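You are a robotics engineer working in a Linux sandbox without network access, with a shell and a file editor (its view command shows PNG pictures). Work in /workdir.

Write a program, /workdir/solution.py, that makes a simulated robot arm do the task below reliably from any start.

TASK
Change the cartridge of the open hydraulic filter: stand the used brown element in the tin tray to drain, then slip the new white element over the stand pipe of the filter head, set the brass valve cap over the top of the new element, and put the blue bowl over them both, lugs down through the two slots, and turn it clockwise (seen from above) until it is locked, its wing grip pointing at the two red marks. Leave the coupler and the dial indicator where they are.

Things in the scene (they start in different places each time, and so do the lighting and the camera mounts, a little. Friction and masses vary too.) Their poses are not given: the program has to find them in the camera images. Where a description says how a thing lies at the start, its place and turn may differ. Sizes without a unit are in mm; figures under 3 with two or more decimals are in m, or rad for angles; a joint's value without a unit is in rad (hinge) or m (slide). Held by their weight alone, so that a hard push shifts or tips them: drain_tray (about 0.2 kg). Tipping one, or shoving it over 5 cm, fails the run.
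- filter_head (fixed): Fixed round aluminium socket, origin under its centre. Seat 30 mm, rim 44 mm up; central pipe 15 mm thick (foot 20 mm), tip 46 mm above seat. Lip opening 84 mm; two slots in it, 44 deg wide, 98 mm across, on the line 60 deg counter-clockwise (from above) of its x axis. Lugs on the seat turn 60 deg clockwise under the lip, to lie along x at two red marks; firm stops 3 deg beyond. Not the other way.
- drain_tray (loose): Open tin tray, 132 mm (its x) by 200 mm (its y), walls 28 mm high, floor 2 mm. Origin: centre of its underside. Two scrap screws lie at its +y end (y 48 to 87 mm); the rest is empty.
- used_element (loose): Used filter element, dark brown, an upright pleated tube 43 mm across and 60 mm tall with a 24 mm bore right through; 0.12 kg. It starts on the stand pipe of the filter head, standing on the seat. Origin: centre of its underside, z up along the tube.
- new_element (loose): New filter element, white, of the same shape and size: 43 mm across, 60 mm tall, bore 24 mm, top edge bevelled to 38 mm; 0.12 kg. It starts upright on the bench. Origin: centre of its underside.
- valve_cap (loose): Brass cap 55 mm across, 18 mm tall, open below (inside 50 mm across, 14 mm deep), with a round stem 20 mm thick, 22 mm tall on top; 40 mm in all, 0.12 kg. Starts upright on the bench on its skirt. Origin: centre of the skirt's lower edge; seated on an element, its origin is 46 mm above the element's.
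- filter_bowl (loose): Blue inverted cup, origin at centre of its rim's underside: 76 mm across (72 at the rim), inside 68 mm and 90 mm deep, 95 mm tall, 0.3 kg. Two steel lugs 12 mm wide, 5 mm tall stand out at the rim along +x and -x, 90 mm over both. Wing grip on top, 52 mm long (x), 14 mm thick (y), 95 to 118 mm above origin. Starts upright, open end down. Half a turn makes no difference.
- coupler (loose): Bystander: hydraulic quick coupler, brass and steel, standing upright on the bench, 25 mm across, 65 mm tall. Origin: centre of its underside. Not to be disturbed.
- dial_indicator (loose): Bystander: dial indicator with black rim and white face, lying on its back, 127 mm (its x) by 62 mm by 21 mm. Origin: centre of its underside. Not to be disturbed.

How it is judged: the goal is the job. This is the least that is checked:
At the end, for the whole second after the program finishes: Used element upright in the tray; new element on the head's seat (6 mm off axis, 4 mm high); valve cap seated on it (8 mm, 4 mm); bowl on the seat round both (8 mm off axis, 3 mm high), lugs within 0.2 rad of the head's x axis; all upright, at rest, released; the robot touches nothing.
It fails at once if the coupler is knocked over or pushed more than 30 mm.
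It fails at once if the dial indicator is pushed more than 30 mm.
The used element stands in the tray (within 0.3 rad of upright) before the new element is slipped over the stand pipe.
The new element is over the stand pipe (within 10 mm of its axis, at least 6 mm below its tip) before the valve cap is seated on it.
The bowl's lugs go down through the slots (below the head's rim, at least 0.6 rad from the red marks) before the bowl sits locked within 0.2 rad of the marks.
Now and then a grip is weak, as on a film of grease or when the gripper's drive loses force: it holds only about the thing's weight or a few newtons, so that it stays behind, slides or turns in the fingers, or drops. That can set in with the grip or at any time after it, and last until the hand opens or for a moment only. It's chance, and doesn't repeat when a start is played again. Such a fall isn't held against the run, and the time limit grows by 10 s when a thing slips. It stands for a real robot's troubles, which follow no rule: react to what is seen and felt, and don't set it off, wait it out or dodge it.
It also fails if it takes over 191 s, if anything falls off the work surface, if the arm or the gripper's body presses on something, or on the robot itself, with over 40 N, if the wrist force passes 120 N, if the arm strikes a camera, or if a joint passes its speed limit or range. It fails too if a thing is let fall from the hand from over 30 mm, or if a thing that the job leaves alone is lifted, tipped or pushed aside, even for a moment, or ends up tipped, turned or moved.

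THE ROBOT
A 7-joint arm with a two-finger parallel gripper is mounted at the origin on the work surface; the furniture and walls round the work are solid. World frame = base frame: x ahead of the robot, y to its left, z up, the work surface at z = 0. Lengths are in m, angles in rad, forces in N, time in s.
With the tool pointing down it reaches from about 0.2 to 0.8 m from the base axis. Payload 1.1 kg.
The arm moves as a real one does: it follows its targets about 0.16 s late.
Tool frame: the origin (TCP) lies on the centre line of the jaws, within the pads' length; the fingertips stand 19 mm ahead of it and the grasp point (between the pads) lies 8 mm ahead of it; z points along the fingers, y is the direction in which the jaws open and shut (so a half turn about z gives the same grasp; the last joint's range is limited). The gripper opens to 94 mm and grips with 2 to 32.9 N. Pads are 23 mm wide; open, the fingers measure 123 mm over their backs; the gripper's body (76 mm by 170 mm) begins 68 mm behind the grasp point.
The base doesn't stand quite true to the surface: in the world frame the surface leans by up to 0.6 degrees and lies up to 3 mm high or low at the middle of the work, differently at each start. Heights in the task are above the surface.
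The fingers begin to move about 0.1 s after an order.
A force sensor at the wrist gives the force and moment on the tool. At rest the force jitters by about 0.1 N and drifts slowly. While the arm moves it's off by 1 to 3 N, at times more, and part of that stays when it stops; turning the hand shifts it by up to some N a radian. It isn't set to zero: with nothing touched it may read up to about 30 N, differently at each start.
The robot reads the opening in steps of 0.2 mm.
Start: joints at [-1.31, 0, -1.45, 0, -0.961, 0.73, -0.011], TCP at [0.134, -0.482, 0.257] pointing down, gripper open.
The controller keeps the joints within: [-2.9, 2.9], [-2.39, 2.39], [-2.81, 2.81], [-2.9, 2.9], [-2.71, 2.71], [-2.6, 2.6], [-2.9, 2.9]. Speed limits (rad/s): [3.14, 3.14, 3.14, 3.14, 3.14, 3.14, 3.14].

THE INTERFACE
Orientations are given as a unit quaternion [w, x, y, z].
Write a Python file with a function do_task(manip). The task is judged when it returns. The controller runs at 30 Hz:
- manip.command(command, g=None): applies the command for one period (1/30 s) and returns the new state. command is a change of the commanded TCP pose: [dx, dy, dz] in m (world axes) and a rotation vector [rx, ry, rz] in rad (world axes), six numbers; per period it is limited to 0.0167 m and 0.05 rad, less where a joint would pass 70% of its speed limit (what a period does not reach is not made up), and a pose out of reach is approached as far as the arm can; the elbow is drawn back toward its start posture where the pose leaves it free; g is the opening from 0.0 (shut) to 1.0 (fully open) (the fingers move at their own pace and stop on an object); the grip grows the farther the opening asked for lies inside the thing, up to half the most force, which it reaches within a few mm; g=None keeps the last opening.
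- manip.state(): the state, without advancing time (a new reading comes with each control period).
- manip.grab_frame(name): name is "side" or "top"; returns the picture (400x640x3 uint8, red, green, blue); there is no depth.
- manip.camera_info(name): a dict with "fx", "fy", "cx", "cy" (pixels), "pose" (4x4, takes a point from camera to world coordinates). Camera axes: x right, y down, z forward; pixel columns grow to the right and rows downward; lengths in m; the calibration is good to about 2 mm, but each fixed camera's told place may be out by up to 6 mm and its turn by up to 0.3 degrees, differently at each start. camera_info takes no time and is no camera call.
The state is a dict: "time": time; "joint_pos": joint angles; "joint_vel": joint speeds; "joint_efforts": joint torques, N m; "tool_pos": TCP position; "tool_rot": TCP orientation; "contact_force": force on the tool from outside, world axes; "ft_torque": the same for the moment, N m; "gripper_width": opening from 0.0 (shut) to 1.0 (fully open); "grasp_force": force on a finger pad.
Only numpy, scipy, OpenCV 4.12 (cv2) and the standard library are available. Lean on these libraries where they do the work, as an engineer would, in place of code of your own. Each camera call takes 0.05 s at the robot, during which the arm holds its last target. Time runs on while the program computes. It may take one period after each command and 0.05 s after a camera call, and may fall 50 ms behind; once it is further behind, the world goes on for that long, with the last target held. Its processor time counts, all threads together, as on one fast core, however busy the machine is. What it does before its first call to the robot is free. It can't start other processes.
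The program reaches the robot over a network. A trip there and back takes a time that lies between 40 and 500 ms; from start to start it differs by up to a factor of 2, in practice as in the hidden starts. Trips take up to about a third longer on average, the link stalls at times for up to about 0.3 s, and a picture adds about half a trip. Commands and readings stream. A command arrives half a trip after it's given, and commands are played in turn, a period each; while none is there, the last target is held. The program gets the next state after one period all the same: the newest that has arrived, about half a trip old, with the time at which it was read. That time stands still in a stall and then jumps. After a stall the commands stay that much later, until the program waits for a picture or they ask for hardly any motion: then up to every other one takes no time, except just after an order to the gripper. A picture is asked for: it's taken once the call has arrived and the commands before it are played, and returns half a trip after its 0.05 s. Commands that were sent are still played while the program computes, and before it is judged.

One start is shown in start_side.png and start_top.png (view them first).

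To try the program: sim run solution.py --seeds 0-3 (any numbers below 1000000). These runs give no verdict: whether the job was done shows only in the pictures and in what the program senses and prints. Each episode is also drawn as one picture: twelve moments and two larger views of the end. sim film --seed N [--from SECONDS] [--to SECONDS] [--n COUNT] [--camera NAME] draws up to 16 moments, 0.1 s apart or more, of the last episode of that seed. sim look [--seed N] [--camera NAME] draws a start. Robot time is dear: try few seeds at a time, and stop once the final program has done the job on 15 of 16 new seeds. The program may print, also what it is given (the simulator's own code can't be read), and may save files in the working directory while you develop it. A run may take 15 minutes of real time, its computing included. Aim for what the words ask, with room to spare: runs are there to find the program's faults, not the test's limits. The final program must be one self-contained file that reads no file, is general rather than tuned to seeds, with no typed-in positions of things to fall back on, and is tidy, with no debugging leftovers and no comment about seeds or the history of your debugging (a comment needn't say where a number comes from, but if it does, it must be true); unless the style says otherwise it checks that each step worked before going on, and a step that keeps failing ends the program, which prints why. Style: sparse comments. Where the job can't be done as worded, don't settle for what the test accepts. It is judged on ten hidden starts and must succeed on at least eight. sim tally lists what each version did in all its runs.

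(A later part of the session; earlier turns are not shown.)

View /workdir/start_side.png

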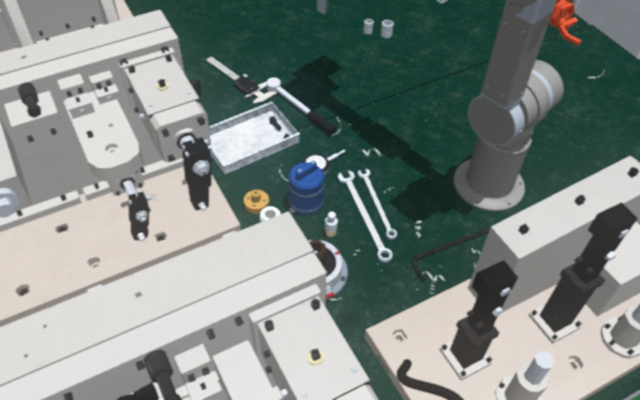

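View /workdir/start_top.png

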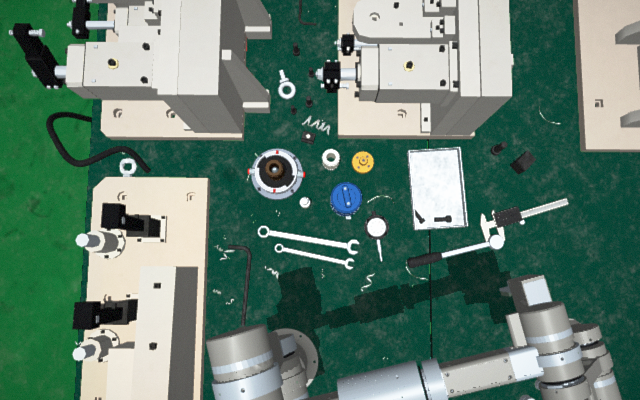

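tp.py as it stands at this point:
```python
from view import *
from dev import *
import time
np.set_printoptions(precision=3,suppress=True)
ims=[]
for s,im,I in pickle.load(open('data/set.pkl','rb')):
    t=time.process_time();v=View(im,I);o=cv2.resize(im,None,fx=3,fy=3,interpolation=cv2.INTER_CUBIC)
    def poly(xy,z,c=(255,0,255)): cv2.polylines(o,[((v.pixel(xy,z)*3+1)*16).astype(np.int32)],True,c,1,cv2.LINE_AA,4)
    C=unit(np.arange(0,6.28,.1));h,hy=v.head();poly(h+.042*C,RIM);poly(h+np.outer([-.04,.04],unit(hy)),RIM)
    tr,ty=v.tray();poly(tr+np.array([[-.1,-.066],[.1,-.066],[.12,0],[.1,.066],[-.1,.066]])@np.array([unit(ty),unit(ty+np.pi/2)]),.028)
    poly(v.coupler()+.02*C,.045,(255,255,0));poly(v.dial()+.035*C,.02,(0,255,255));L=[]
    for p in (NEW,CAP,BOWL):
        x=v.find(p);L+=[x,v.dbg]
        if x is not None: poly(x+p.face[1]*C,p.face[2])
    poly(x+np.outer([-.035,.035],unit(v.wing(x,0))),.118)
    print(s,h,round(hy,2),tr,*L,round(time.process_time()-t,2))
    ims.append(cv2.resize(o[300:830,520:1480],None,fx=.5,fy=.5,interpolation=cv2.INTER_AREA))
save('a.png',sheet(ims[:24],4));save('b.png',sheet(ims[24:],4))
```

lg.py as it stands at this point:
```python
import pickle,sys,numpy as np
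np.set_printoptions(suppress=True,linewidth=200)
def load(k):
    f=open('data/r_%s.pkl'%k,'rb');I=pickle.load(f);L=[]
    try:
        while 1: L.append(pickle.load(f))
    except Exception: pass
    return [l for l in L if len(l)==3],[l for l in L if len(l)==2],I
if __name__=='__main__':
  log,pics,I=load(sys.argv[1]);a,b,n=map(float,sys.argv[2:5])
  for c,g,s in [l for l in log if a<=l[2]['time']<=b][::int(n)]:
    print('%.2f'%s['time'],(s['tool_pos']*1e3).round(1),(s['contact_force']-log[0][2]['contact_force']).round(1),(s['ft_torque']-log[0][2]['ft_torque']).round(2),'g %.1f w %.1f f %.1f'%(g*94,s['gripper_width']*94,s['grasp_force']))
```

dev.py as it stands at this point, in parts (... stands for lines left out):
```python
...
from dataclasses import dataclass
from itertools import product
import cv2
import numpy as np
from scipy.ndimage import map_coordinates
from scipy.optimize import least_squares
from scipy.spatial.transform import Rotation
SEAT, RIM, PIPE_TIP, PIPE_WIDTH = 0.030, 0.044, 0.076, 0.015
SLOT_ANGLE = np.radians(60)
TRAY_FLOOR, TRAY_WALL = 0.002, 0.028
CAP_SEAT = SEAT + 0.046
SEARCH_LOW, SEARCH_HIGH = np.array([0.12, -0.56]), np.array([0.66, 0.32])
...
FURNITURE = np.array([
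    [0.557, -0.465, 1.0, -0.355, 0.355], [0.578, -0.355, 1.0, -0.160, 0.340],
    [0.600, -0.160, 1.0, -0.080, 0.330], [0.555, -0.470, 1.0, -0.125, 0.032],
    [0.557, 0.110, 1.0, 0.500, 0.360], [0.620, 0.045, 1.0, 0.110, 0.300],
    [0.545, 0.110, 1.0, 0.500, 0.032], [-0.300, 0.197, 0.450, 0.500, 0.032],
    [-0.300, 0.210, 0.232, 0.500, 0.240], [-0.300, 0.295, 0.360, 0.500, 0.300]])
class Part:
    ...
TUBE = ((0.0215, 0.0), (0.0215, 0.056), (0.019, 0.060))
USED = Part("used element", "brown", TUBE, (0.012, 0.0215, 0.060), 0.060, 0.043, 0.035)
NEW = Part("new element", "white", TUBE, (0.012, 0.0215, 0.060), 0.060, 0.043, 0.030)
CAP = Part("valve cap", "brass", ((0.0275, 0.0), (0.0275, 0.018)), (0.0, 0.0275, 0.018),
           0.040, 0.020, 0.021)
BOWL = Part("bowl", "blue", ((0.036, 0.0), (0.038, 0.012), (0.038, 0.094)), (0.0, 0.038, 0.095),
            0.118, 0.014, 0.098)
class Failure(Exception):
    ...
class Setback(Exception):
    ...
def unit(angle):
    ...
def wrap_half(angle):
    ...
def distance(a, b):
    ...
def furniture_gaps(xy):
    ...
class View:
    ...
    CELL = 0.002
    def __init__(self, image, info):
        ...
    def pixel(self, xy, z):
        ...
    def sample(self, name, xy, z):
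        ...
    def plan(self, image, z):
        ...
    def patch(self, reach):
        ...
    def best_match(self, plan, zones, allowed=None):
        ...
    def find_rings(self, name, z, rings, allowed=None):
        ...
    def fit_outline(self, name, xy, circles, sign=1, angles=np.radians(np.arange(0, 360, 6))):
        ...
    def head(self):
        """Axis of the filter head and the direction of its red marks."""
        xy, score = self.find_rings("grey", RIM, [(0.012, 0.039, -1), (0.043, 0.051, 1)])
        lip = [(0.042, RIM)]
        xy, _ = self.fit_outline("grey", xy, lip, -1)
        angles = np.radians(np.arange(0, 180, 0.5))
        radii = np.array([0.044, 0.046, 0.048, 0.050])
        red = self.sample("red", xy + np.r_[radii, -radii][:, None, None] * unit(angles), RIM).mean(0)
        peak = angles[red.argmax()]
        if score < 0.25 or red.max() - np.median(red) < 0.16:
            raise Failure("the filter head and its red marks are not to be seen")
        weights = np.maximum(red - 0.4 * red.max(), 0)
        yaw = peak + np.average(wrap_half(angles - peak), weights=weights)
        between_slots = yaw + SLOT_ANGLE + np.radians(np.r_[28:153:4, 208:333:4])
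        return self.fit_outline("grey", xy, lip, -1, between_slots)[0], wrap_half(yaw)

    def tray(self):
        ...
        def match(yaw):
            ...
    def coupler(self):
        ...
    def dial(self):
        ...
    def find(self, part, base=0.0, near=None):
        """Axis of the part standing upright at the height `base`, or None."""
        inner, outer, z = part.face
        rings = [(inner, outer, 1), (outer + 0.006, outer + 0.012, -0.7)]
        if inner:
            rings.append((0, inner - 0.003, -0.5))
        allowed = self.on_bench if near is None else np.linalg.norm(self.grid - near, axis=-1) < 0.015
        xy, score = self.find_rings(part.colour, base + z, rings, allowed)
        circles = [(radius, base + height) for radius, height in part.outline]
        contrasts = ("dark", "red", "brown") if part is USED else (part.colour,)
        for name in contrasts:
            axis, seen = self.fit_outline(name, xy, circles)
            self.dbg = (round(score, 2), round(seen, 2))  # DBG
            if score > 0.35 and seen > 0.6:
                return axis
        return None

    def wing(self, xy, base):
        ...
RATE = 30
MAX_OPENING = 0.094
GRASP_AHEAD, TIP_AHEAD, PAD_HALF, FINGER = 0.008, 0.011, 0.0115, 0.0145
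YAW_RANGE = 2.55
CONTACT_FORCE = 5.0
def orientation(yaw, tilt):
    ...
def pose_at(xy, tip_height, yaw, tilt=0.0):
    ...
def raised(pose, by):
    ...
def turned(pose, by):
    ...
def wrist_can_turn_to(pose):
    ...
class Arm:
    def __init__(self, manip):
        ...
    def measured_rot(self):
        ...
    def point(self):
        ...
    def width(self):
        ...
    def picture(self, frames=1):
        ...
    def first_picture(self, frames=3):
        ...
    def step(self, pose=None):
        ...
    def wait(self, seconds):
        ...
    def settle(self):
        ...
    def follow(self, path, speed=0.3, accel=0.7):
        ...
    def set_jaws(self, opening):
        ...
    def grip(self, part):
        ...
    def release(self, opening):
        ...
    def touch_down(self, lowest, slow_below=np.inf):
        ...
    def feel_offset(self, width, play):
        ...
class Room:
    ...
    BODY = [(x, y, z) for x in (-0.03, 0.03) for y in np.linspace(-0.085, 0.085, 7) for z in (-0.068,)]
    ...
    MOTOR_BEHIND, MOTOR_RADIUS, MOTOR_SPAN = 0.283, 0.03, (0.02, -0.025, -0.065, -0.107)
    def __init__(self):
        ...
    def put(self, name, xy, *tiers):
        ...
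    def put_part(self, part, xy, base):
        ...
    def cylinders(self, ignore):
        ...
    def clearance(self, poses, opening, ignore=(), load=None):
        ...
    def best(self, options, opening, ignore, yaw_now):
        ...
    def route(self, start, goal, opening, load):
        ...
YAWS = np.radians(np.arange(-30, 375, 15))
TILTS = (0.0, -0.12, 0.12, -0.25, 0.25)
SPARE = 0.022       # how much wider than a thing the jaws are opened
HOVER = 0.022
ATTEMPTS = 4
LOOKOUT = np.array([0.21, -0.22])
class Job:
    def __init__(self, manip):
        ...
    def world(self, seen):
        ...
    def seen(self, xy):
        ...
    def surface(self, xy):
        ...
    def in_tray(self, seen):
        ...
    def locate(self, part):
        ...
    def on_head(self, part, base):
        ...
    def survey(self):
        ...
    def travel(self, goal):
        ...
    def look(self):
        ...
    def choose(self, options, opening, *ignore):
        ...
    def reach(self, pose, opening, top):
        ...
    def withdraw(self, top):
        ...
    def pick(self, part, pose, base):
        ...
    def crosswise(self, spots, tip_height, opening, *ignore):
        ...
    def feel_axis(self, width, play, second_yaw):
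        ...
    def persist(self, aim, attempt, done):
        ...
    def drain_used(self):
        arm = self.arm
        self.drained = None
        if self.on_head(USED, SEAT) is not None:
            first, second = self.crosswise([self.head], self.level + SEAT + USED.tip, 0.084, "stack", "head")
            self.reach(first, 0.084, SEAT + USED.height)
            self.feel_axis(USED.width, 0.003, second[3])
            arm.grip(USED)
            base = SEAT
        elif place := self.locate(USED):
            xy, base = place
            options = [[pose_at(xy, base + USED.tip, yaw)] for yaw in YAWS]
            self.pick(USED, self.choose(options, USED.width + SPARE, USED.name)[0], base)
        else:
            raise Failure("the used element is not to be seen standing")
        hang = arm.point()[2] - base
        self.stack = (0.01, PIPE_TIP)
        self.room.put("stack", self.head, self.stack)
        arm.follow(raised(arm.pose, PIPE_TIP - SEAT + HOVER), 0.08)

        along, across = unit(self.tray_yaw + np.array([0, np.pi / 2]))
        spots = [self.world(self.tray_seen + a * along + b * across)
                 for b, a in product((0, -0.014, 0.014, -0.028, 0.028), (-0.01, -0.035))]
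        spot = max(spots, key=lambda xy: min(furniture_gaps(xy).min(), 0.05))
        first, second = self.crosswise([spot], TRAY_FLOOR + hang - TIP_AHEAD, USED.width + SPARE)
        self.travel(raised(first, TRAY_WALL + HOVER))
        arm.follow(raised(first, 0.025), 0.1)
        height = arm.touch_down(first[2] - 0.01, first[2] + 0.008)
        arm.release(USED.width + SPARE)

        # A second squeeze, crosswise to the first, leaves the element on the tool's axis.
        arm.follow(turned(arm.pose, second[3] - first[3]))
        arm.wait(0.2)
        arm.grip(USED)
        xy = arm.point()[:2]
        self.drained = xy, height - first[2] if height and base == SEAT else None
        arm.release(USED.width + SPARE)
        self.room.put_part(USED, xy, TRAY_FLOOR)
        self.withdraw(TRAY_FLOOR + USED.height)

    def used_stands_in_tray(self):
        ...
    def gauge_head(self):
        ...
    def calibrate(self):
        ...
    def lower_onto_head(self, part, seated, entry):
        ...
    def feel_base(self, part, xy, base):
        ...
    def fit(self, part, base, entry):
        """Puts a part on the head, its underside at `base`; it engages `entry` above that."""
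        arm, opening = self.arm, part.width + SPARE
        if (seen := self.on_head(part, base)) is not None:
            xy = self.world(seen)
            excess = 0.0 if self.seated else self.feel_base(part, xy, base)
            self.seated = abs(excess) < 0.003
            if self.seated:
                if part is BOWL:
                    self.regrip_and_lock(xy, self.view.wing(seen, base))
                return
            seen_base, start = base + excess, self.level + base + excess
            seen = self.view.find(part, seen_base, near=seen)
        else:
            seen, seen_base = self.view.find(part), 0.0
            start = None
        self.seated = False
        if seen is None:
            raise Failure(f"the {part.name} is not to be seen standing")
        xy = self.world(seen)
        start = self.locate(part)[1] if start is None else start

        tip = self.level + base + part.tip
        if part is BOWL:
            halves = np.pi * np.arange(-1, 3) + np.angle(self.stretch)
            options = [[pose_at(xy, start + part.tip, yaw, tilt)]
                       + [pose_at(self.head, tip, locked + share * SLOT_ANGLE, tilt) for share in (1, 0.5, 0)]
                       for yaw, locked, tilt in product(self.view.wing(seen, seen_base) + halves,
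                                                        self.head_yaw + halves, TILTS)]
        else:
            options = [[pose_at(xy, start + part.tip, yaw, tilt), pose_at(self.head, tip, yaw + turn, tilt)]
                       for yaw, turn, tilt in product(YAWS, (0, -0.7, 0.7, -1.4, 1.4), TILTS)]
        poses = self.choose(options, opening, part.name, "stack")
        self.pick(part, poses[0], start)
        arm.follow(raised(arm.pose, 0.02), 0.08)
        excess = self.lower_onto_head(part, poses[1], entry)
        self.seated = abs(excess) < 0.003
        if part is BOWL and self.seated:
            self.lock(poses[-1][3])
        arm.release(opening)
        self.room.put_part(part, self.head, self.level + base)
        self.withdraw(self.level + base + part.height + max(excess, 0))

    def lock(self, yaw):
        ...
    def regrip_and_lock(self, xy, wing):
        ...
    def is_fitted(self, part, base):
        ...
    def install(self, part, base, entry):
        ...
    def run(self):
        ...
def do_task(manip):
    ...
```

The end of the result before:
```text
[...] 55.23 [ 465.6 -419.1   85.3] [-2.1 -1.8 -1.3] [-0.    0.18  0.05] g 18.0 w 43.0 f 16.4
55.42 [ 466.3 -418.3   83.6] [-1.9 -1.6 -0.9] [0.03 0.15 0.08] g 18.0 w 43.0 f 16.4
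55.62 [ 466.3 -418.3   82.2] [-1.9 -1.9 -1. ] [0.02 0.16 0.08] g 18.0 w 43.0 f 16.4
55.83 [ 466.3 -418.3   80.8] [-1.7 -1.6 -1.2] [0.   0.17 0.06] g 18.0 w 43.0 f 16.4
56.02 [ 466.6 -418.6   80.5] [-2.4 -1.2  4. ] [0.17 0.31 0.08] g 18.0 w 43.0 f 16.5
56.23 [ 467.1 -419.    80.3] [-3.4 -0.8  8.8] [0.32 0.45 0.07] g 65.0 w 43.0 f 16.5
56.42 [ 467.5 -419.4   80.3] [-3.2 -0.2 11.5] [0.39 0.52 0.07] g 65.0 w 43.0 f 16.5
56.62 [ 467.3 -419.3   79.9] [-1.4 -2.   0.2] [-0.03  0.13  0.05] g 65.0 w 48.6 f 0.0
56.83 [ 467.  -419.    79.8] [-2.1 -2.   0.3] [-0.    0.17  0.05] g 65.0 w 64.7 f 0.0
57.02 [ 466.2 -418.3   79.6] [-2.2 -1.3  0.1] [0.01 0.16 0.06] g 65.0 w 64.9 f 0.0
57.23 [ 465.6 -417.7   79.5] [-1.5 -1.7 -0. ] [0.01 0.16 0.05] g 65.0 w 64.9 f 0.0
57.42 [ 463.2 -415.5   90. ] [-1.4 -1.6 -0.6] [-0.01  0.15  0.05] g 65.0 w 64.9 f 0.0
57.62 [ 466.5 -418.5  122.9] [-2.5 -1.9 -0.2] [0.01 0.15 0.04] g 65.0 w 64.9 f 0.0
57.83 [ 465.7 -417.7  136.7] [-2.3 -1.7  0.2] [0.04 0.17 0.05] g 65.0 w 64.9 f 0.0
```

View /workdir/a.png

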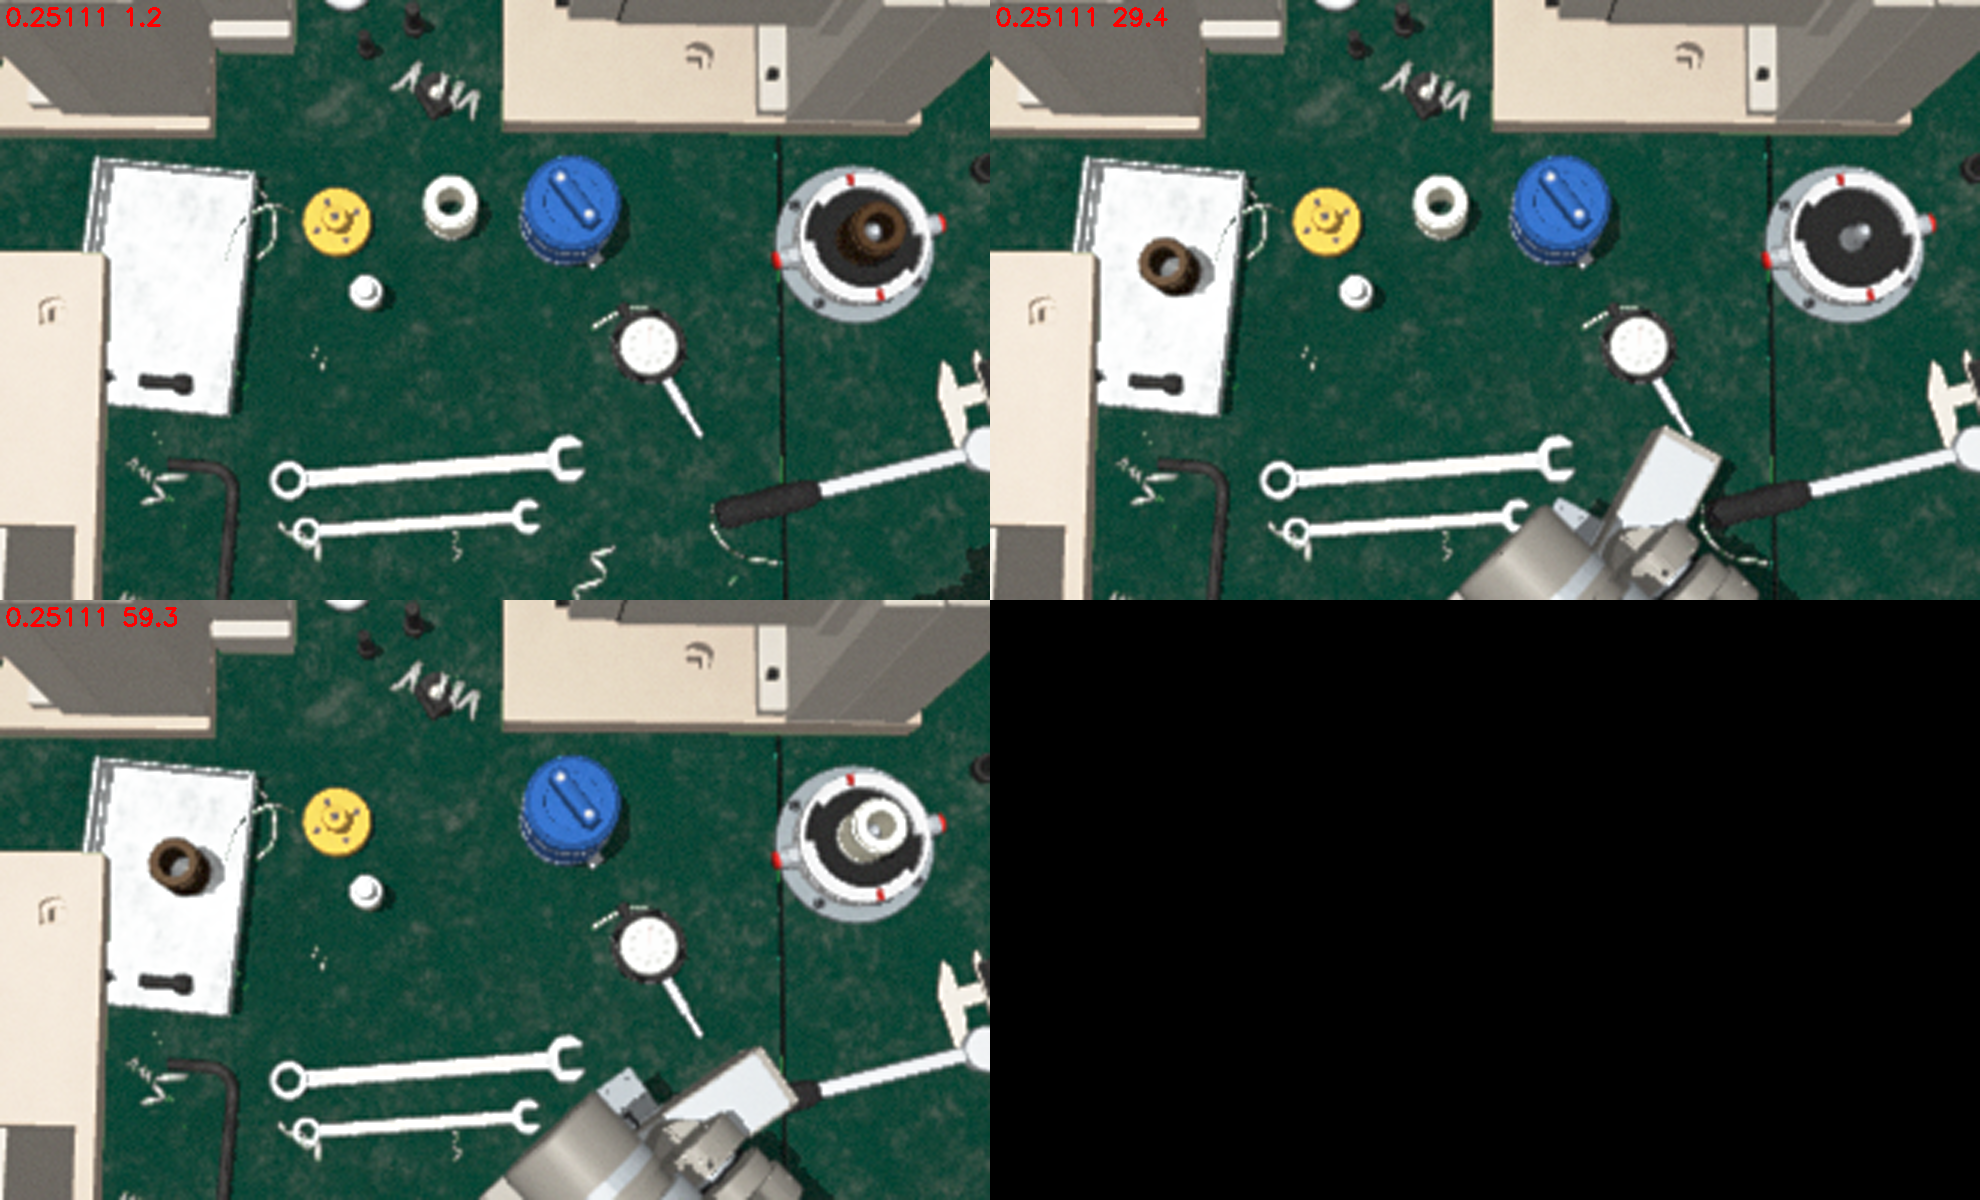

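```bash
cd /workdir; python3 - <<'E'
s=open('dev.py').read()
a=s.index('        allowed = self.on_bench if near');b=s.index('    def wing(')
s=s[:a]+'''        if near is None:
            near, score = self.find_rings(part.colour, base + z, rings, self.on_bench)
            self.dbg = (round(score, 2),)  # DBG
            if score < 0.4:
                return None
        circles = [(radius, base + height) for radius, height in part.outline]
        face = 0.75 * outer * unit(np.radians(np.arange(0, 360, 10)))
        for name in ("dark", "red", "brown") if part is USED else (part.colour,):
            axis, seen = self.fit_outline(name, near, circles)
            self.dbg = (round(float(self.sample(part.colour, axis + face, base + z).mean()), 2), round(seen, 2))  # DBG
            if seen > 0.6 and self.sample(part.colour, axis + face, base + z).mean() > 0.65:
                return axis
        return None

'''+s[b:]
open('dev.py','w').write(s)
E
python3 tp.py | grep -c None; cat dev.py harness.py > t.py; time sim run t.py --seeds 0-2
```

```text
0
seed 0: ran (100.03 s, 1.07 s of it while the program computed)
  peaks (forces smoothed over 0.04 s; joint_speed as a share of its limit): {'wrist_N': 19.05, 'joint_speed': 0.43}
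  printed:
    KEY 0.25111
      on_head used element (1.0, 0.97) [ 0.7 -1. ]
      gaps [ 8. 22. 22.  8.] [[2.36, 0.0], [2.88, 0.0], [3.4, 0.0], [3.93, 0.0]]
      7.1 feel [0.1 0.1 0.1] -0.1 44.9
      12.1 feel [-0.  -0.1 -0.1] -1.5 44.9
      head offset [-0.1  0. ]
      13.1 grip 44.9 16.5 [ 0.468 -0.419  0.076  3.927  0.   ]
      gaps [16. 22. 22. 16.] [[3.93, 0.0], [4.45, 0.0], [4.97, 0.0], [5.5, 0.0]]
      25.4 grip 44.9 16.4 [0.437 0.139 0.052 5.498 0.   ]
      used (1.0, 1.0)
    29 s: stand the used element in the tray: done
      gaps [ 8. 22. 22.  8.] [[3.93, 0.0], [3.4, 0.0], [2.88, 0.0], [2.36, 0.0]]
      36.9 feel [-2.1 -2.1 -2. ] -4.0 16.1
      40.8 feel [1.  1.1 1.1] 2.8 14.6
      head offset [-2.3  0.7]
      stretch (0.9993+0.0092j) level 0.5 rise 3.1
      on_head new element (0.13, 0.0) None
      gaps [20. 16.] [[4.19, 0.0], [3.49, 0.0]]
      46.2 grip 44.9 16.4 [ 0.489 -0.082  0.043  4.189  0.   ]
      55.7 lower new element 1.0
      on_head new element (1.0, 1.0) [ 1.8 -2.2]
    59 s: fit the new element: done
      on_head valve cap (0.0, 0.0) None
      gaps [22. 22.] [[3.4, 0.0], [3.4, 0.0]]
      62.5 grip 19.5 15.2 [0.479 0.013 0.035 3.403 0.   ]
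    63 s: the valve cap slipped out of the fingers
      on_head valve cap (0.0, 0.0) None
      on_head valve cap (0.0, 0.0) None
      gaps [22. 22.] [[3.4, 0.0], [3.4, 0.0]]
      70.1 grip 19.5 16.4 [0.477 0.013 0.035 3.403 0.   ]
      78.6 lower valve cap 0.7
      on_head valve cap (0.94, 1.0) [ 1.2 -2. ]
    82 s: fit the valve cap: done
      on_head bowl (0.01, 0.0) None
      gaps [22.  6. 22. 22.] [[3.8, 0.25], [4.43, 0.25], [3.9, 0.25], [3.38, 0.25]]
      84.5 grip 13.9 16.4 [ 0.483 -0.178  0.113  3.797  0.25 ]
      93.4 lower bowl 1.1
      on_head bowl (1.0, 0.9) [2.  0.2]
      wing 0.005
    99 s: fit the bowl: done
seed 1: ran (90.36 s, 0.73 s of it while the program computed)
  peaks (forces smoothed over 0.04 s; joint_speed as a share of its limit): {'wrist_N': 18.71, 'joint_speed': 0.5}
  printed:
    KEY 0.26186
      on_head used element (1.0, 0.92) [ 0.7 -0.8]
      gaps [19. 22. 22. 19.] [[2.36, 0.0], [2.88, 0.0], [3.4, 0.0], [3.93, 0.0]]
      7.0 feel [-0.3 -0.2 -0.3] 0.1 44.7
      11.4 feel [10.3 10.1  9.9] 2.7 54.2
      head offset [ 7.3 -6.9]
      12.5 grip 44.7 16.4 [ 0.464 -0.428  0.076  3.927  0.   ]
      gaps [22. 22. 22. 22.] [[3.93, 0.0], [4.45, 0.0], [4.97, 0.0], [5.5, 0.0]]
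      25.3 grip 44.7 16.4 [0.432 0.133 0.048 5.498 0.   ]
      used (1.0, 1.0)
    29 s: stand the used element in the tray: done
      gaps [12. 22. 22. 12.] [[3.93, 0.0], [3.4, 0.0], [2.88, 0.0], [2.36, 0.0]]
      36.7 feel [-0.9 -0.9 -0.9] -2.7 15.1
      40.4 feel [2.2 2.2 2.1] 5.5 16.4
      head offset [ 5.1 -7.8]
      stretch (1.0047+0.0048j) level -1.0 rise -0.5
      on_head new element (0.09, 0.0) None
      gaps [20. 15.] [[3.67, 0.0], [3.67, 0.0]]
      45.5 grip 42.5 16.4 [ 0.482 -0.158  0.04   3.665  0.   ]
      54.8 lower new element 1.1
      on_head new element (1.0, 0.98) [ 1.7 -2.1]
    58 s: fit the new element: done
      on_head valve cap (0.0, 0.0) None
      gaps [21. 22.] [[3.14, 0.0], [3.14, 0.0]]
      61.7 grip 19.3 16.5 [ 0.549 -0.01   0.031  3.142  0.   ]
      70.0 lower valve cap 1.3
      on_head valve cap (0.92, 0.97) [ 0.6 -1.8]
    73 s: fit the valve cap: done
      on_head bowl (0.0, 0.0) None
      gaps [22. 19. 22. 22.] [[2.28, -0.25], [0.96, -0.25], [0.44, -0.25], [-0.08, -0.25]]
      75.9 grip 13.9 16.4 [ 0.431 -0.258  0.11   2.282 -0.25 ]
      83.7 lower bowl 1.0
      on_head bowl (1.0, 0.88) [2.2 0.1]
      wing 0.01
    89 s: fit the bowl: done
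seed 2: ran (94.06 s, 0.9 s of it while the program computed)
  peaks (forces smoothed over 0.04 s; joint_speed as a share of its limit): {'wrist_N': 21.23, 'joint_speed': 0.43}
  printed:
    KEY 0.23449
      on_head used element (1.0, 0.93) [ 0.5 -0.5]
      gaps [22. 22. 22. 22.] [[1.83, 0.0], [1.31, 0.0], [0.79, 0.0], [0.26, 0.0]]
      6.6 feel [5.2 5.1 5. ] 4.5 44.7
      11.7 feel [-0.2 -0.2 -0.2] 0.1 43.4
      head offset [-4.9 -1.5]
      12.7 grip 43.4 16.4 [ 0.379 -0.384  0.076  0.262  0.   ]
      gaps [22. 22. 22. 22.] [[0.79, 0.0], [1.31, 0.0], [1.83, 0.0], [2.36, 0.0]]
      24.3 grip 43.0 16.5 [0.439 0.086 0.052 2.356 0.   ]
      used (1.0, 1.0)
    28 s: stand the used element in the tray: done
      gaps [22. 22. 22. 22.] [[2.36, 0.0], [1.83, 0.0], [1.31, 0.0], [0.79, 0.0]]
      35.5 feel [-0.5 -0.5 -0.4] -8.2 15.1
      39.4 feel [-0.2 -0.2 -0.2] -0.4 14.4
      head offset [-4.4 -1.3]
      stretch (0.9991+0.0028j) level -2.8 rise 3.2
      on_head new element (0.12, 0.0) None
      gaps [21. 13.] [[0.79, 0.0], [0.79, 0.0]]
      44.3 grip 43.4 16.4 [ 0.495 -0.077  0.04   0.785  0.   ]
      53.7 lower new element 0.9
      on_head new element (1.0, 0.98) [ 1.  -2.2]
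    56 s: fit the new element: done
      on_head valve cap (0.0, 0.0) None
      gaps [22. 22.] [[1.57, 0.0], [1.57, 0.0]]
      59.8 grip 19.3 16.4 [ 0.47  -0.279  0.03   1.571  0.   ]
      66.3 lower valve cap None
      on_head valve cap (0.95, 1.0) [ 0.2 -0.8]
      on_head valve cap (0.95, 1.0) [ 0.2 -0.8]
      gaps [22.] [[1.57, 0.0]]
      feel_base -1.1
      on_head valve cap (0.95, 1.0) [ 0.2 -0.8]
    77 s: fit the valve cap: done
      on_head bowl (0.02, 0.0) None
      gaps [22. 22. 22. 22.] [[3.26, 0.0], [3.75, 0.0], [3.22, 0.0], [2.7, 0.0]]
      80.0 grip 13.9 16.4 [ 0.452 -0.178  0.108  3.26   0.   ]
      87.9 lower bowl 1.0
      on_head bowl (1.0, 0.9) [ 0.1 -1.2]
      wing 0.015
    93 s: fit the bowl: done
seed 0 drawn, picture: /workdir/pics/film_15_0.png
seed 1 drawn, picture: /workdir/pics/film_15_1.png
seed 2 drawn, picture: /workdir/pics/film_15_2.png
3 run

real	1m49.849s
user	0m0.035s
sys	0m0.008s
```

View /workdir/pics/film_15_0.png

```bash
cd /workdir; python3 lg.py 0.25111 62 63.6 2; echo; python3 lg.py 0.23449 59.4 66.5 5
```

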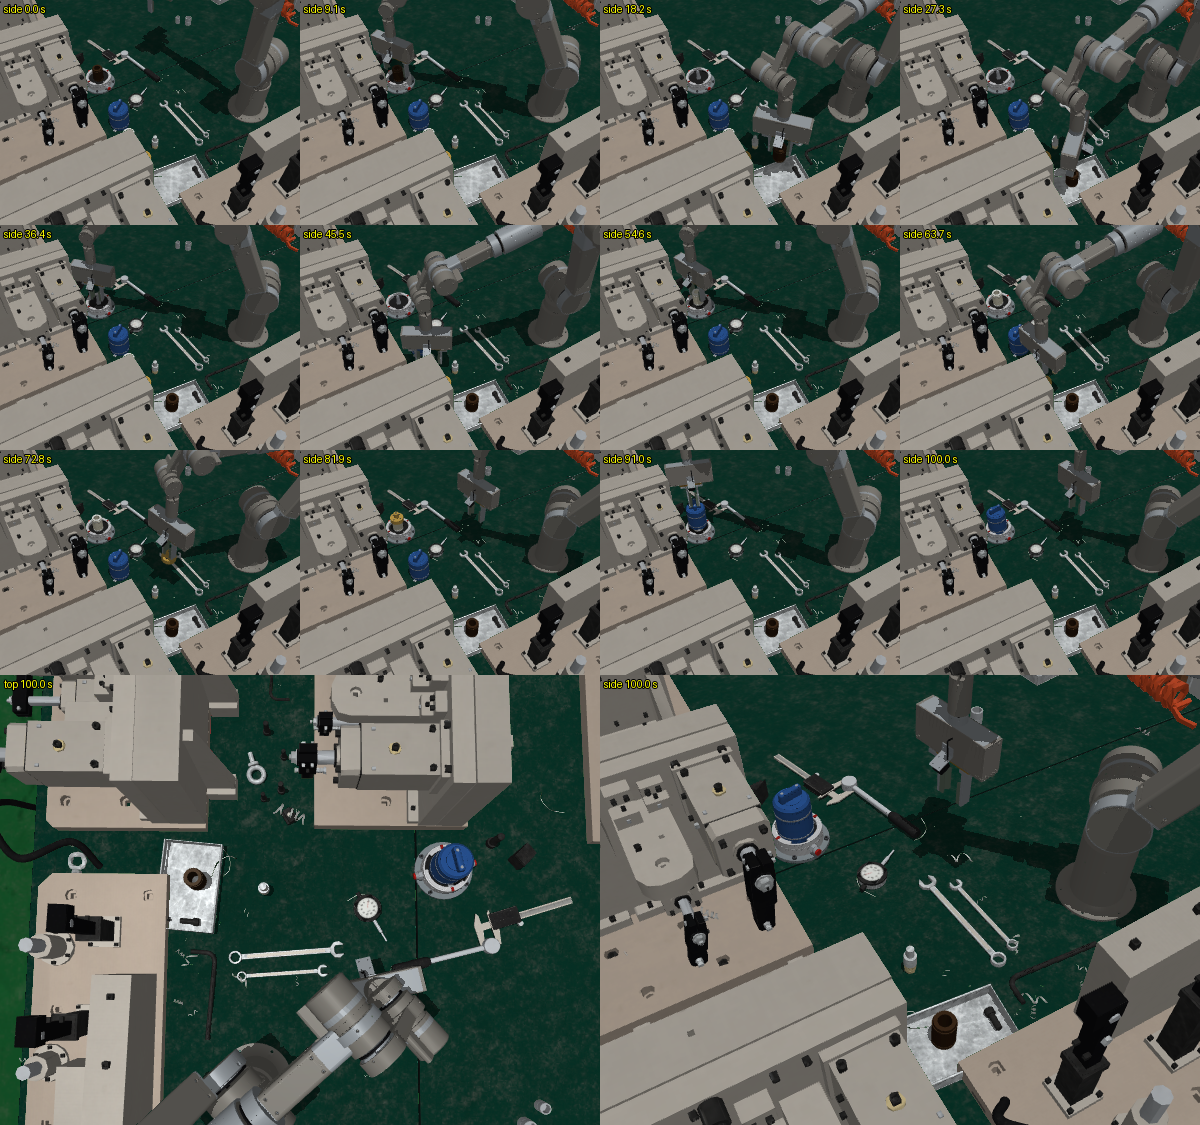

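```text
62.02 [479.5  12.5  44. ] [-1.7 -0.8  0.1] [0.03 0.14 0.05] g 0.0 w 42.0 f 0.0
62.09 [479.6  12.5  44. ] [-1.6 -0.9  0.4] [0.02 0.15 0.04] g 0.0 w 40.5 f 0.0
62.16 [479.7  12.5  44. ] [-1.6 -0.8  0.1] [0.04 0.16 0.06] g 0.0 w 31.0 f 0.0
62.23 [479.7  12.5  44. ] [-1.6 -0.3  0.5] [0.11 0.15 0.04] g 0.0 w 19.5 f 16.6
62.29 [479.7  12.6  44. ] [-1.8 -0.9  0.5] [0.08 0.15 0.03] g 0.0 w 19.5 f 16.4
62.36 [479.7  12.5  44. ] [-1.6 -0.9  0.5] [0.07 0.16 0.05] g 0.0 w 19.5 f 16.4
62.42 [479.7  12.5  44. ] [-2.2 -0.6  0.5] [0.08 0.16 0.06] g 0.0 w 19.5 f 16.4
62.49 [479.7  12.5  44. ] [-1.8 -0.6  0.6] [0.06 0.15 0.06] g 0.0 w 19.5 f 15.2
62.56 [479.7  12.6  43.9] [-1.7 -0.9  1.4] [0.09 0.16 0.05] g 0.0 w 19.5 f 12.8
62.62 [479.6  12.5  43.7] [-1.7 -0.6  1.5] [0.08 0.13 0.05] g 0.0 w 19.5 f 12.7
62.69 [479.6  12.6  43.7] [-1.7 -0.8  1.5] [0.08 0.13 0.05] g 0.0 w 19.5 f 12.7
62.76 [479.6  12.5  43.7] [-1.9 -0.7  1.2] [0.09 0.12 0.06] g 0.0 w 19.5 f 12.7
62.83 [479.6  12.5  43.7] [-1.7 -0.6  1.3] [0.09 0.13 0.06] g 0.0 w 19.5 f 12.7
62.89 [479.6  12.5  43.7] [-1.7 -0.8  1.5] [0.07 0.12 0.05] g 0.0 w 19.5 f 12.7
62.96 [479.6  12.5  43.7] [-1.1 -0.6  1.1] [0.08 0.04 0.06] g 0.0 w 19.5 f 12.7
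63.02 [478.1  12.5  43.8] [-2.  -1.1 -0.6] [0.04 0.09 0.04] g 0.0 w 19.5 f 12.7
63.09 [475.   12.5  45.8] [-2.5 -0.1 -1.3] [0.03 0.16 0.04] g 0.0 w 19.5 f 12.7
63.15 [474.3  12.5  49.9] [-2.9 -0.7 -0.9] [0.03 0.19 0.06] g 0.0 w 19.3 f 12.7
63.23 [476.4  12.5  56. ] [-1.8 -0.4 -1.5] [0.05 0.15 0.04] g 0.0 w 18.8 f 12.7
63.28 [478.3  12.5  60. ] [ 0.9 -2.2  3.8] [-0.11  0.11  0.05] g 0.0 w 11.7 f 2.2
63.36 [479.   12.5  63.3] [-1.7 -1.1 -0.2] [0.03 0.12 0.06] g 33.7 w 2.4 f 0.0
63.42 [478.4  12.5  66.4] [-2.6 -0.7 -0.1] [0.02 0.18 0.06] g 33.7 w 0.5 f 0.0
63.49 [478.   12.5  72.1] [-2.1 -0.6 -0. ] [0.03 0.16 0.05] g 33.7 w 0.5 f 0.0
63.56 [478.2  12.5  81.2] [-2.2 -0.8 -0.3] [0.03 0.13 0.06] g 33.7 w 0.5 f 0.0

59.42 [ 470.4 -279.4   39. ] [-0.1 -0.  -0. ] [ 0.05 -0.02  0.  ] g 0.0 w 42.0 f 0.0
59.58 [ 470.5 -279.4   39. ] [1.7 0.5 0.3] [ 0.15 -0.17  0.02] g 0.0 w 19.3 f 16.6
59.74 [ 470.6 -279.5   39. ] [-0.1 -0.  -0. ] [ 0.07 -0.01 -0.  ] g 0.0 w 19.3 f 16.4
59.91 [ 470.6 -279.5   39. ] [ 0.2 -0.   0.1] [ 0.07 -0.01 -0.01] g 0.0 w 19.3 f 16.4
60.08 [ 470.6 -279.5   39. ] [-0.1  0.1  0.2] [ 0.08 -0.01 -0.  ] g 0.0 w 19.3 f 16.4
60.24 [ 470.6 -279.5   39. ] [-0.  -0.1  0.3] [ 0.08 -0.   -0.01] g 0.0 w 19.3 f 15.8
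60.42 [ 466.4 -276.9   40.6] [ 0.3  0.8 -1.4] [ 0.08  0.04 -0.02] g 0.0 w 19.3 f 15.8
60.58 [ 468.4 -278.2   52.4] [ 0.9 -0.3 -1.2] [ 0.04 -0.03  0.  ] g 0.0 w 19.3 f 15.8
60.75 [ 469.2 -278.6   61.3] [ 0.5 -0.2 -1.5] [ 0.04 -0.   -0.  ] g 0.0 w 19.3 f 15.8
60.92 [ 469.5 -278.9   81.9] [-0.6  0.2 -0.8] [ 0.05 -0.01 -0.02] g 0.0 w 19.3 f 15.8
61.08 [ 470.7 -279.6  112.3] [ 0.2 -0.7 -0.5] [ 0.05 -0.01  0.01] g 0.0 w 19.3 f 15.8
61.25 [ 471.3 -279.9  140. ] [ 0.1  0.5 -0.9] [ 0.04  0.   -0.04] g 0.0 w 19.3 f 15.8
61.42 [ 470.7 -279.6  148.8] [-0.4  0.1 -0.9] [ 0.05 -0.02  0.  ] g 0.0 w 19.3 f 15.8
61.58 [ 469.9 -279.1  149.5] [ 0.6  0.5 -1.6] [ 0.1  -0.05  0.  ] g 0.0 w 19.3 f 15.8
61.73 [ 463.4 -289.5  152.8] [ 0.6  1.1 -0.8] [ 0.08 -0.08 -0.01] g 0.0 w 19.3 f 15.8
61.92 [ 441.4 -315.6  153.2] [-0.2 -0.  -1.6] [ 0.05  0.02 -0.02] g 0.0 w 19.3 f 15.8
62.08 [ 420.9 -339.5  153.1] [-0.4 -0.  -2.1] [ 0.05 -0.    0.01] g 0.0 w 19.3 f 15.8
62.24 [ 399.8 -363.7  153.2] [ 0.7 -0.4 -1.8] [ 0.01  0.01 -0.  ] g 0.0 w 19.3 f 15.8
62.41 [ 384.7 -379.6  153.1] [-0.4 -0.9 -1.5] [ 0.02  0.04 -0.02] g 0.0 w 19.3 f 15.8
62.58 [ 380.2 -384.5  152.6] [-0.5 -0.2 -0.9] [ 0.06 -0.01 -0.01] g 0.0 w 19.3 f 15.8
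62.75 [ 379.1 -384.1  145.5] [-0.1 -0.1 -1.5] [ 0.05 -0.01 -0.01] g 0.0 w 19.3 f 15.8
62.91 [ 378.9 -384.   140.9] [ 0.3  0.1 -1.3] [ 0.05 -0.01  0.01] g 0.0 w 19.3 f 15.8
63.08 [ 379.1 -384.5  140.4] [ 0.2  0.2 -1.2] [ 0.04 -0.02  0.  ] g 0.0 w 19.3 f 15.8
63.24 [ 379.2 -384.6  140.2] [ 0.3  0.2 -1.2] [ 0.04 -0.   -0.01] g 0.0 w 19.3 f 15.8
63.42 [ 379.2 -384.7  140.1] [ 0.2 -0.1 -1.2] [ 0.05 -0.02  0.01] g 0.0 w 19.3 f 15.8
63.58 [ 379.4 -384.8  139.6] [ 0.7  0.1 -1.1] [ 0.07 -0.   -0.01] g 0.0 w 19.3 f 15.8
63.74 [ 379.1 -384.5  136.4] [ 0.3  0.1 -1.4] [0.05 0.   0.01] g 0.0 w 19.3 f 15.8
63.91 [ 379.1 -384.6  133.1] [-0.   0.2 -1.3] [ 0.06 -0.01 -0.  ] g 0.0 w 19.3 f 15.8
64.08 [ 379.5 -384.3  129.8] [ 0.  -0.1 -1.2] [ 0.04 -0.01 -0.01] g 0.0 w 19.3 f 15.8
64.24 [ 379.5 -384.3  126.5] [-0.2  0.2 -1.2] [ 0.06 -0.01  0.  ] g 0.0 w 19.3 f 15.8
64.42 [ 379.5 -384.3  123. ] [-0.   0.  -1.3] [0.05 0.   0.01] g 0.0 w 19.3 f 15.8
64.58 [ 379.5 -384.3  120.3] [-0.2 -0.  -1.1] [ 0.03 -0.   -0.  ] g 0.0 w 19.3 f 15.8
64.75 [ 379.5 -384.3  118.3] [ 0.  -0.1 -0.9] [ 0.06 -0.02 -0.02] g 0.0 w 19.3 f 15.8
64.91 [ 379.5 -384.3  117.1] [ 0.2 -0.3 -0.9] [ 0.04 -0.02 -0.01] g 0.0 w 19.3 f 15.8
65.08 [ 379.5 -384.3  115.9] [ 0.6 -0.2 -1.6] [ 0.02 -0.01  0.01] g 0.0 w 19.3 f 15.8
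65.24 [ 379.5 -384.3  114.7] [ 0.4  0.2 -1.2] [ 0.01 -0.03  0.02] g 0.0 w 19.3 f 15.8
65.41 [ 379.8 -384.6  114.1] [-0.2  0.1  1.3] [0.01 0.03 0.01] g 0.0 w 19.3 f 15.8
65.58 [ 379.8 -384.6  112.9] [-0.4  0.2  1.5] [ 0.02  0.01 -0.02] g 0.0 w 19.3 f 15.8
65.75 [ 379.6 -384.5  111.4] [0.6 0.3 1.5] [ 0.03 -0.03 -0.01] g 0.0 w 19.5 f 15.8
65.92 [ 379.6 -384.4  110.1] [ 0.2 -0.1  1.6] [ 0.03 -0.06  0.01] g 0.0 w 19.5 f 15.8
66.08 [ 379.6 -384.4  109.5] [0.2 0.2 3. ] [ 0.1  -0.03  0.01] g 0.0 w 19.5 f 15.8
66.25 [ 379.7 -384.5  109.5] [0.3 0.3 3. ] [ 0.13 -0.    0.  ] g 0.0 w 19.5 f 15.8
66.41 [ 379.7 -384.5  109.5] [0.2 0.6 3.1] [ 0.14 -0.    0.01] g 42.0 w 19.5 f 15.8
```

```bash
cd /workdir; python3 - <<'E'
s=open('dev.py').read()
s=s.replace("lip = [(0.042, RIM)]","lip = [(0.042, RIM - 0.004)]    # the far side shows the lip's lower edge, the near side its upper")
s=s.replace("arm.follow(raised(arm.pose, 0.02), 0.08)","arm.follow(raised(arm.pose, 0.02), 0.04)").replace("PIPE_TIP - SEAT + HOVER), 0.08)","PIPE_TIP - SEAT + HOVER), 0.05)")
open('dev.py','w').write(s)
E
cat dev.py harness.py > t.py; sim run t.py --seeds 3-10 > o.txt; grep -v "gaps\|None$\| feel \[\|used (" o.txt; grep "lower.*None" o.txt; grep -E "gaps \[[^]]*( |\[)(-|[0-9]\.)" o.txt
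```

```text
seed 3: ran (89.8 s, 0.72 s of it while the program computed)
  peaks (forces smoothed over 0.04 s; joint_speed as a share of its limit): {'wrist_N': 22.23, 'joint_speed': 0.53}
  printed:
    KEY 0.23851
      on_head used element (1.0, 0.95) [-0.1  0.5]
      head offset [-1.7  6.4]
      13.2 grip 42.7 16.4 [ 0.432 -0.399  0.076  0.262  0.   ]
      26.1 grip 42.5 16.4 [0.426 0.081 0.049 2.356 0.   ]
    30 s: stand the used element in the tray: done
      head offset [-1.3  6.1]
      stretch (0.998-0.0008j) level -3.0 rise 0.8
      45.7 grip 44.9 16.4 [ 0.485 -0.289  0.039  0.785 -0.12 ]
      53.4 lower new element 0.4
      on_head new element (1.0, 0.95) [ 1.4 -0.8]
    57 s: fit the new element: done
      59.8 grip 19.3 16.5 [ 0.41  -0.166  0.029  1.309  0.   ]
      67.9 lower valve cap 0.6
      on_head valve cap (0.92, 1.0) [0.5 0.3]
    71 s: fit the valve cap: done
      73.9 grip 13.9 16.4 [ 0.506 -0.08   0.107  1.729  0.   ]
      82.9 lower bowl 0.5
      on_head bowl (1.0, 0.98) [ 0.1 -0.1]
      wing -0.007
    88 s: fit the bowl: done
seed 4: ran (85.08 s, 0.88 s of it while the program computed)
  peaks (forces smoothed over 0.04 s; joint_speed as a share of its limit): {'wrist_N': 15.17, 'joint_speed': 0.52}
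  printed:
    KEY 0.26078
      on_head used element (1.0, 0.88) [ 0.1 -0.1]
      head offset [7.3 1.4]
      12.1 grip 44.4 16.4 [ 0.447 -0.393  0.076  0.262  0.   ]
      24.9 grip 44.4 16.4 [0.427 0.163 0.048 2.618 0.   ]
    28 s: stand the used element in the tray: done
      head offset [ 6.8 -0.5]
      stretch (1.0017+0.0057j) level 2.6 rise -0.9
      43.8 grip 44.2 16.4 [ 0.556 -0.036  0.044  3.142  0.12 ]
      53.3 lower new element 1.8
      on_head new element (1.0, 0.93) [ 1.2 -1.2]
    56 s: fit the new element: done
      59.5 grip 19.3 16.4 [ 0.41  -0.265  0.034  2.094  0.   ]
      65.1 lower valve cap 2.9
      on_head valve cap (0.96, 0.95) [0.  0.4]
    68 s: fit the valve cap: done
      70.9 grip 13.9 16.4 [ 0.399 -0.164  0.111  3.524  0.   ]
      78.9 lower bowl 0.7
      on_head bowl (0.99, 0.98) [-0.2  0.7]
      wing 0.006
    84 s: fit the bowl: done
seed 5: ran (68.13 s, 0.73 s of it while the program computed)
  peaks (forces smoothed over 0.04 s; joint_speed as a share of its limit): {'wrist_N': 18.89, 'joint_speed': 0.5}
  printed:
    KEY 0.22751
      on_head used element (0.84, 0.92) [ 0.4 -0.4]
      head offset [ 0.1 -0.1]
      13.4 grip 43.9 16.4 [ 0.436 -0.017  0.076  3.403  0.   ]
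      26.1 grip 43.9 16.4 [ 0.426 -0.376  0.045  1.833  0.   ]
    29 s: stand the used element in the tray: done
      head offset [-0.   0.7]
      stretch (1.0007+0.0077j) level -0.5 rise -3.4
      44.0 grip 44.2 16.4 [ 0.487 -0.131  0.039  4.189  0.   ]
      51.4 lower new element 1.1
      on_head new element (1.0, 0.87) [ 1.2 -0.9]
    54 s: fit the new element: done
      57.6 grip 19.3 16.4 [ 0.467 -0.212  0.03   4.189  0.   ]
      63.9 lower valve cap 0.6
      on_head valve cap (0.98, 1.0) [ 0.3 -0.8]
    67 s: fit the valve cap: done
    stopped: there is no room for the hand
seed 6: ran (2.48 s, 0.27 s of it while the program computed)
  peaks (forces smoothed over 0.04 s; joint_speed as a share of its limit): {'wrist_N': 0.01, 'joint_speed': 0.0}
  printed:
    KEY 0.24489
    stopped: the used element is not to be seen standing
seed 7: ran (99.8 s, 0.94 s of it while the program computed)
  peaks (forces smoothed over 0.04 s; joint_speed as a share of its limit): {'wrist_N': 19.27, 'joint_speed': 0.6}
  printed:
    KEY 0.24564
      on_head used element (1.0, 0.88) [ 0.1 -0.2]
      head offset [-0.7  0.6]
      12.6 grip 58.8 0.0 [ 0.459 -0.396  0.076  3.927  0.   ]
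    13 s: the fingers stopped at 59 mm on the used element
      on_head used element (1.0, 0.82) [ 2.  -0.7]
      head offset [-0.7  0.6]
      26.4 grip 44.4 16.4 [ 0.459 -0.396  0.076  2.356  0.   ]
      38.4 grip 44.2 16.4 [0.431 0.078 0.052 0.785 0.   ]
    42 s: stand the used element in the tray: done
      head offset [-3.   0.6]
      stretch (0.9947+0.0032j) level -0.9 rise 3.6
      56.8 grip 44.7 16.4 [ 0.403 -0.149  0.043  3.665  0.12 ]
      65.9 lower new element 0.9
      on_head new element (1.0, 1.0) [1.9 0.1]
    69 s: fit the new element: done
      72.0 grip 19.5 16.4 [ 0.475 -0.266  0.032  3.665  0.   ]
      78.2 lower valve cap 0.5
      on_head valve cap (0.97, 0.93) [ 0.8 -0.2]
    81 s: fit the valve cap: done
      84.2 grip 13.9 16.4 [ 0.485 -0.095  0.11   2.169  0.   ]
      93.6 lower bowl 0.8
      on_head bowl (1.0, 0.8) [ 0.5 -0.5]
      wing 0.004
    98 s: fit the bowl: done
seed 8: ran (104.73 s, 1.07 s of it while the program computed)
  peaks (forces smoothed over 0.04 s; joint_speed as a share of its limit): {'wrist_N': 18.33, 'joint_speed': 0.57}
  printed:
    KEY 0.23090
      on_head used element (0.93, 0.95) [ 0.2 -0. ]
      head offset [ 0.3 -0.3]
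      14.2 grip 43.4 16.5 [0.481 0.035 0.076 4.451 0.   ]
      26.3 grip 43.2 16.4 [ 0.436 -0.351  0.049  2.88   0.   ]
    29 s: stand the used element in the tray: done
      head offset [-0.4  2.1]
      stretch (0.9997+0.0009j) level -1.2 rise 0.3
      44.6 grip 44.7 16.5 [ 0.419 -0.101  0.04   5.236  0.   ]
      52.2 lower new element 0.8
      on_head new element (1.0, 0.95) [1.3 0.5]
    55 s: fit the new element: done
      58.6 grip 19.3 16.5 [ 0.402 -0.186  0.033  3.927  0.25 ]
      65.7 lower valve cap 0.4
      on_head valve cap (0.96, 0.98) [2.9 0.9]
    69 s: fit the valve cap: done
      71.8 grip 13.9 16.5 [ 0.495 -0.166  0.11   4.966 -0.25 ]
    73 s: the bowl slipped out of the fingers
      78.9 grip 13.9 16.4 [ 0.492 -0.165  0.11   4.957 -0.25 ]
      86.3 lower bowl 4.3
      on_head bowl (1.0, 0.93) [ 0.6 -0.4]
      on_head bowl (1.0, 0.93) [ 0.6 -0.4]
      feel_base -0.4
      98.0 grip 13.9 16.4 [0.481 0.037 0.138 4.054 0.   ]
      on_head bowl (0.99, 0.95) [ 1.4 -0.8]
      wing -0.004
    103 s: fit the bowl: done
seed 9: ran (99.54 s, 0.74 s of it while the program computed)
  peaks (forces smoothed over 0.04 s; joint_speed as a share of its limit): {'wrist_N': 17.76, 'joint_speed': 0.43}
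  printed:
    KEY 0.23412
      on_head used element (0.74, 0.93) [0.5 0.2]
      head offset [-10.4  -1. ]
      13.2 grip 44.4 16.4 [0.452 0.124 0.076 3.927 0.   ]
      25.7 grip 44.4 16.4 [ 0.426 -0.37   0.051  2.356  0.   ]
    29 s: stand the used element in the tray: done
      head offset [-8.5 -1.7]
      stretch (0.9986+0.0026j) level -2.3 rise 1.7
      45.2 grip 44.7 16.4 [ 0.472 -0.254  0.04   2.356  0.   ]
      54.9 lower new element 1.1
      on_head new element (1.0, 0.97) [0.9 0.6]
    58 s: fit the new element: done
      62.1 grip 19.3 16.4 [ 0.528 -0.075  0.032  3.142  0.12 ]
      69.1 lower valve cap -3.9
      on_head valve cap (0.96, 1.0) [-0.4  0.3]
      on_head valve cap (0.96, 1.0) [-0.4  0.3]
      feel_base -1.2
      on_head valve cap (0.96, 1.0) [-0.4  0.4]
    81 s: fit the valve cap: done
      84.0 grip 13.9 16.4 [ 0.437 -0.153  0.108  4.581  0.   ]
      92.9 lower bowl 0.9
      on_head bowl (0.99, 0.95) [ 0.1 -1.4]
      wing 0.01
    98 s: fit the bowl: done
seed 10: ran (109.56 s, 1.32 s of it while the program computed)
  peaks (forces smoothed over 0.04 s; joint_speed as a share of its limit): {'wrist_N': 32.84, 'joint_speed': 0.57}
  printed:
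    KEY 0.24929
      on_head used element (1.0, 0.85) [ 0.3 -0.2]
      head offset [ 0.1 -0.5]
      12.9 grip 42.7 16.4 [ 0.402 -0.374  0.076  0.262  0.   ]
      25.1 grip 42.7 16.4 [0.43  0.137 0.05  2.618 0.   ]
    29 s: stand the used element in the tray: done
      head offset [ 0.4 -1.8]
      stretch (0.9988+0.005j) level -0.0 rise 1.6
      44.1 grip 42.5 3.6 [0.486 0.005 0.042 1.047 0.   ]
      52.6 lower new element 15.2
      54.4 lower new element 15.0
      56.2 lower new element 15.6
      58.4 lower new element 15.4
      60.5 lower new element 15.5
      on_head new element (1.0, 1.0) [ 2.2 -1.7]
      on_head new element (1.0, 1.0) [ 2.2 -1.7]
      feel_base -1.8
      on_head new element (1.0, 0.98) [ 2.1 -1.6]
    71 s: fit the new element: done
      74.9 grip 19.8 6.0 [ 0.509 -0.093  0.033  2.356  0.   ]
    76 s: the valve cap slipped out of the fingers
      82.2 grip 19.3 16.4 [ 0.508 -0.092  0.033  2.356  0.   ]
      90.2 lower valve cap 1.3
      on_head valve cap (0.97, 1.0) [ 0.1 -0.3]
    93 s: fit the valve cap: done
      95.8 grip 13.9 16.5 [ 0.496 -0.239  0.109  1.558  0.   ]
      103.3 lower bowl 1.8
      on_head bowl (1.0, 0.97) [ 0.  -0.9]
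      wing 0.009
    108 s: fit the bowl: done
seed 3 drawn, picture: /workdir/pics/film_23_3.png
seed 4 drawn, picture: /workdir/pics/film_23_4.png
seed 5 drawn, picture: /workdir/pics/film_23_5.png
seed 7 drawn, picture: /workdir/pics/film_23_7.png
seed 8 drawn, picture: /workdir/pics/film_23_8.png
seed 9 drawn, picture: /workdir/pics/film_23_9.png
seed 10 drawn, picture: /workdir/pics/film_23_10.png
8 run
      gaps [ 6. 22. 22. 22.] [[1.73, 0.0], [3.85, 0.0], [3.32, 0.0], [2.8, 0.0]]
      gaps [ 6. 22. 12.  6.] [[1.05, 0.0], [1.57, 0.0], [2.09, 0.0], [2.62, 0.0]]
      gaps [ 4. 22. 22. 20.] [[4.97, -0.25], [4.06, -0.25], [3.53, -0.25], [3.01, -0.25]]
      gaps [ 4. 22. 22. 20.] [[4.96, -0.25], [4.06, -0.25], [3.53, -0.25], [3.01, -0.25]]
```

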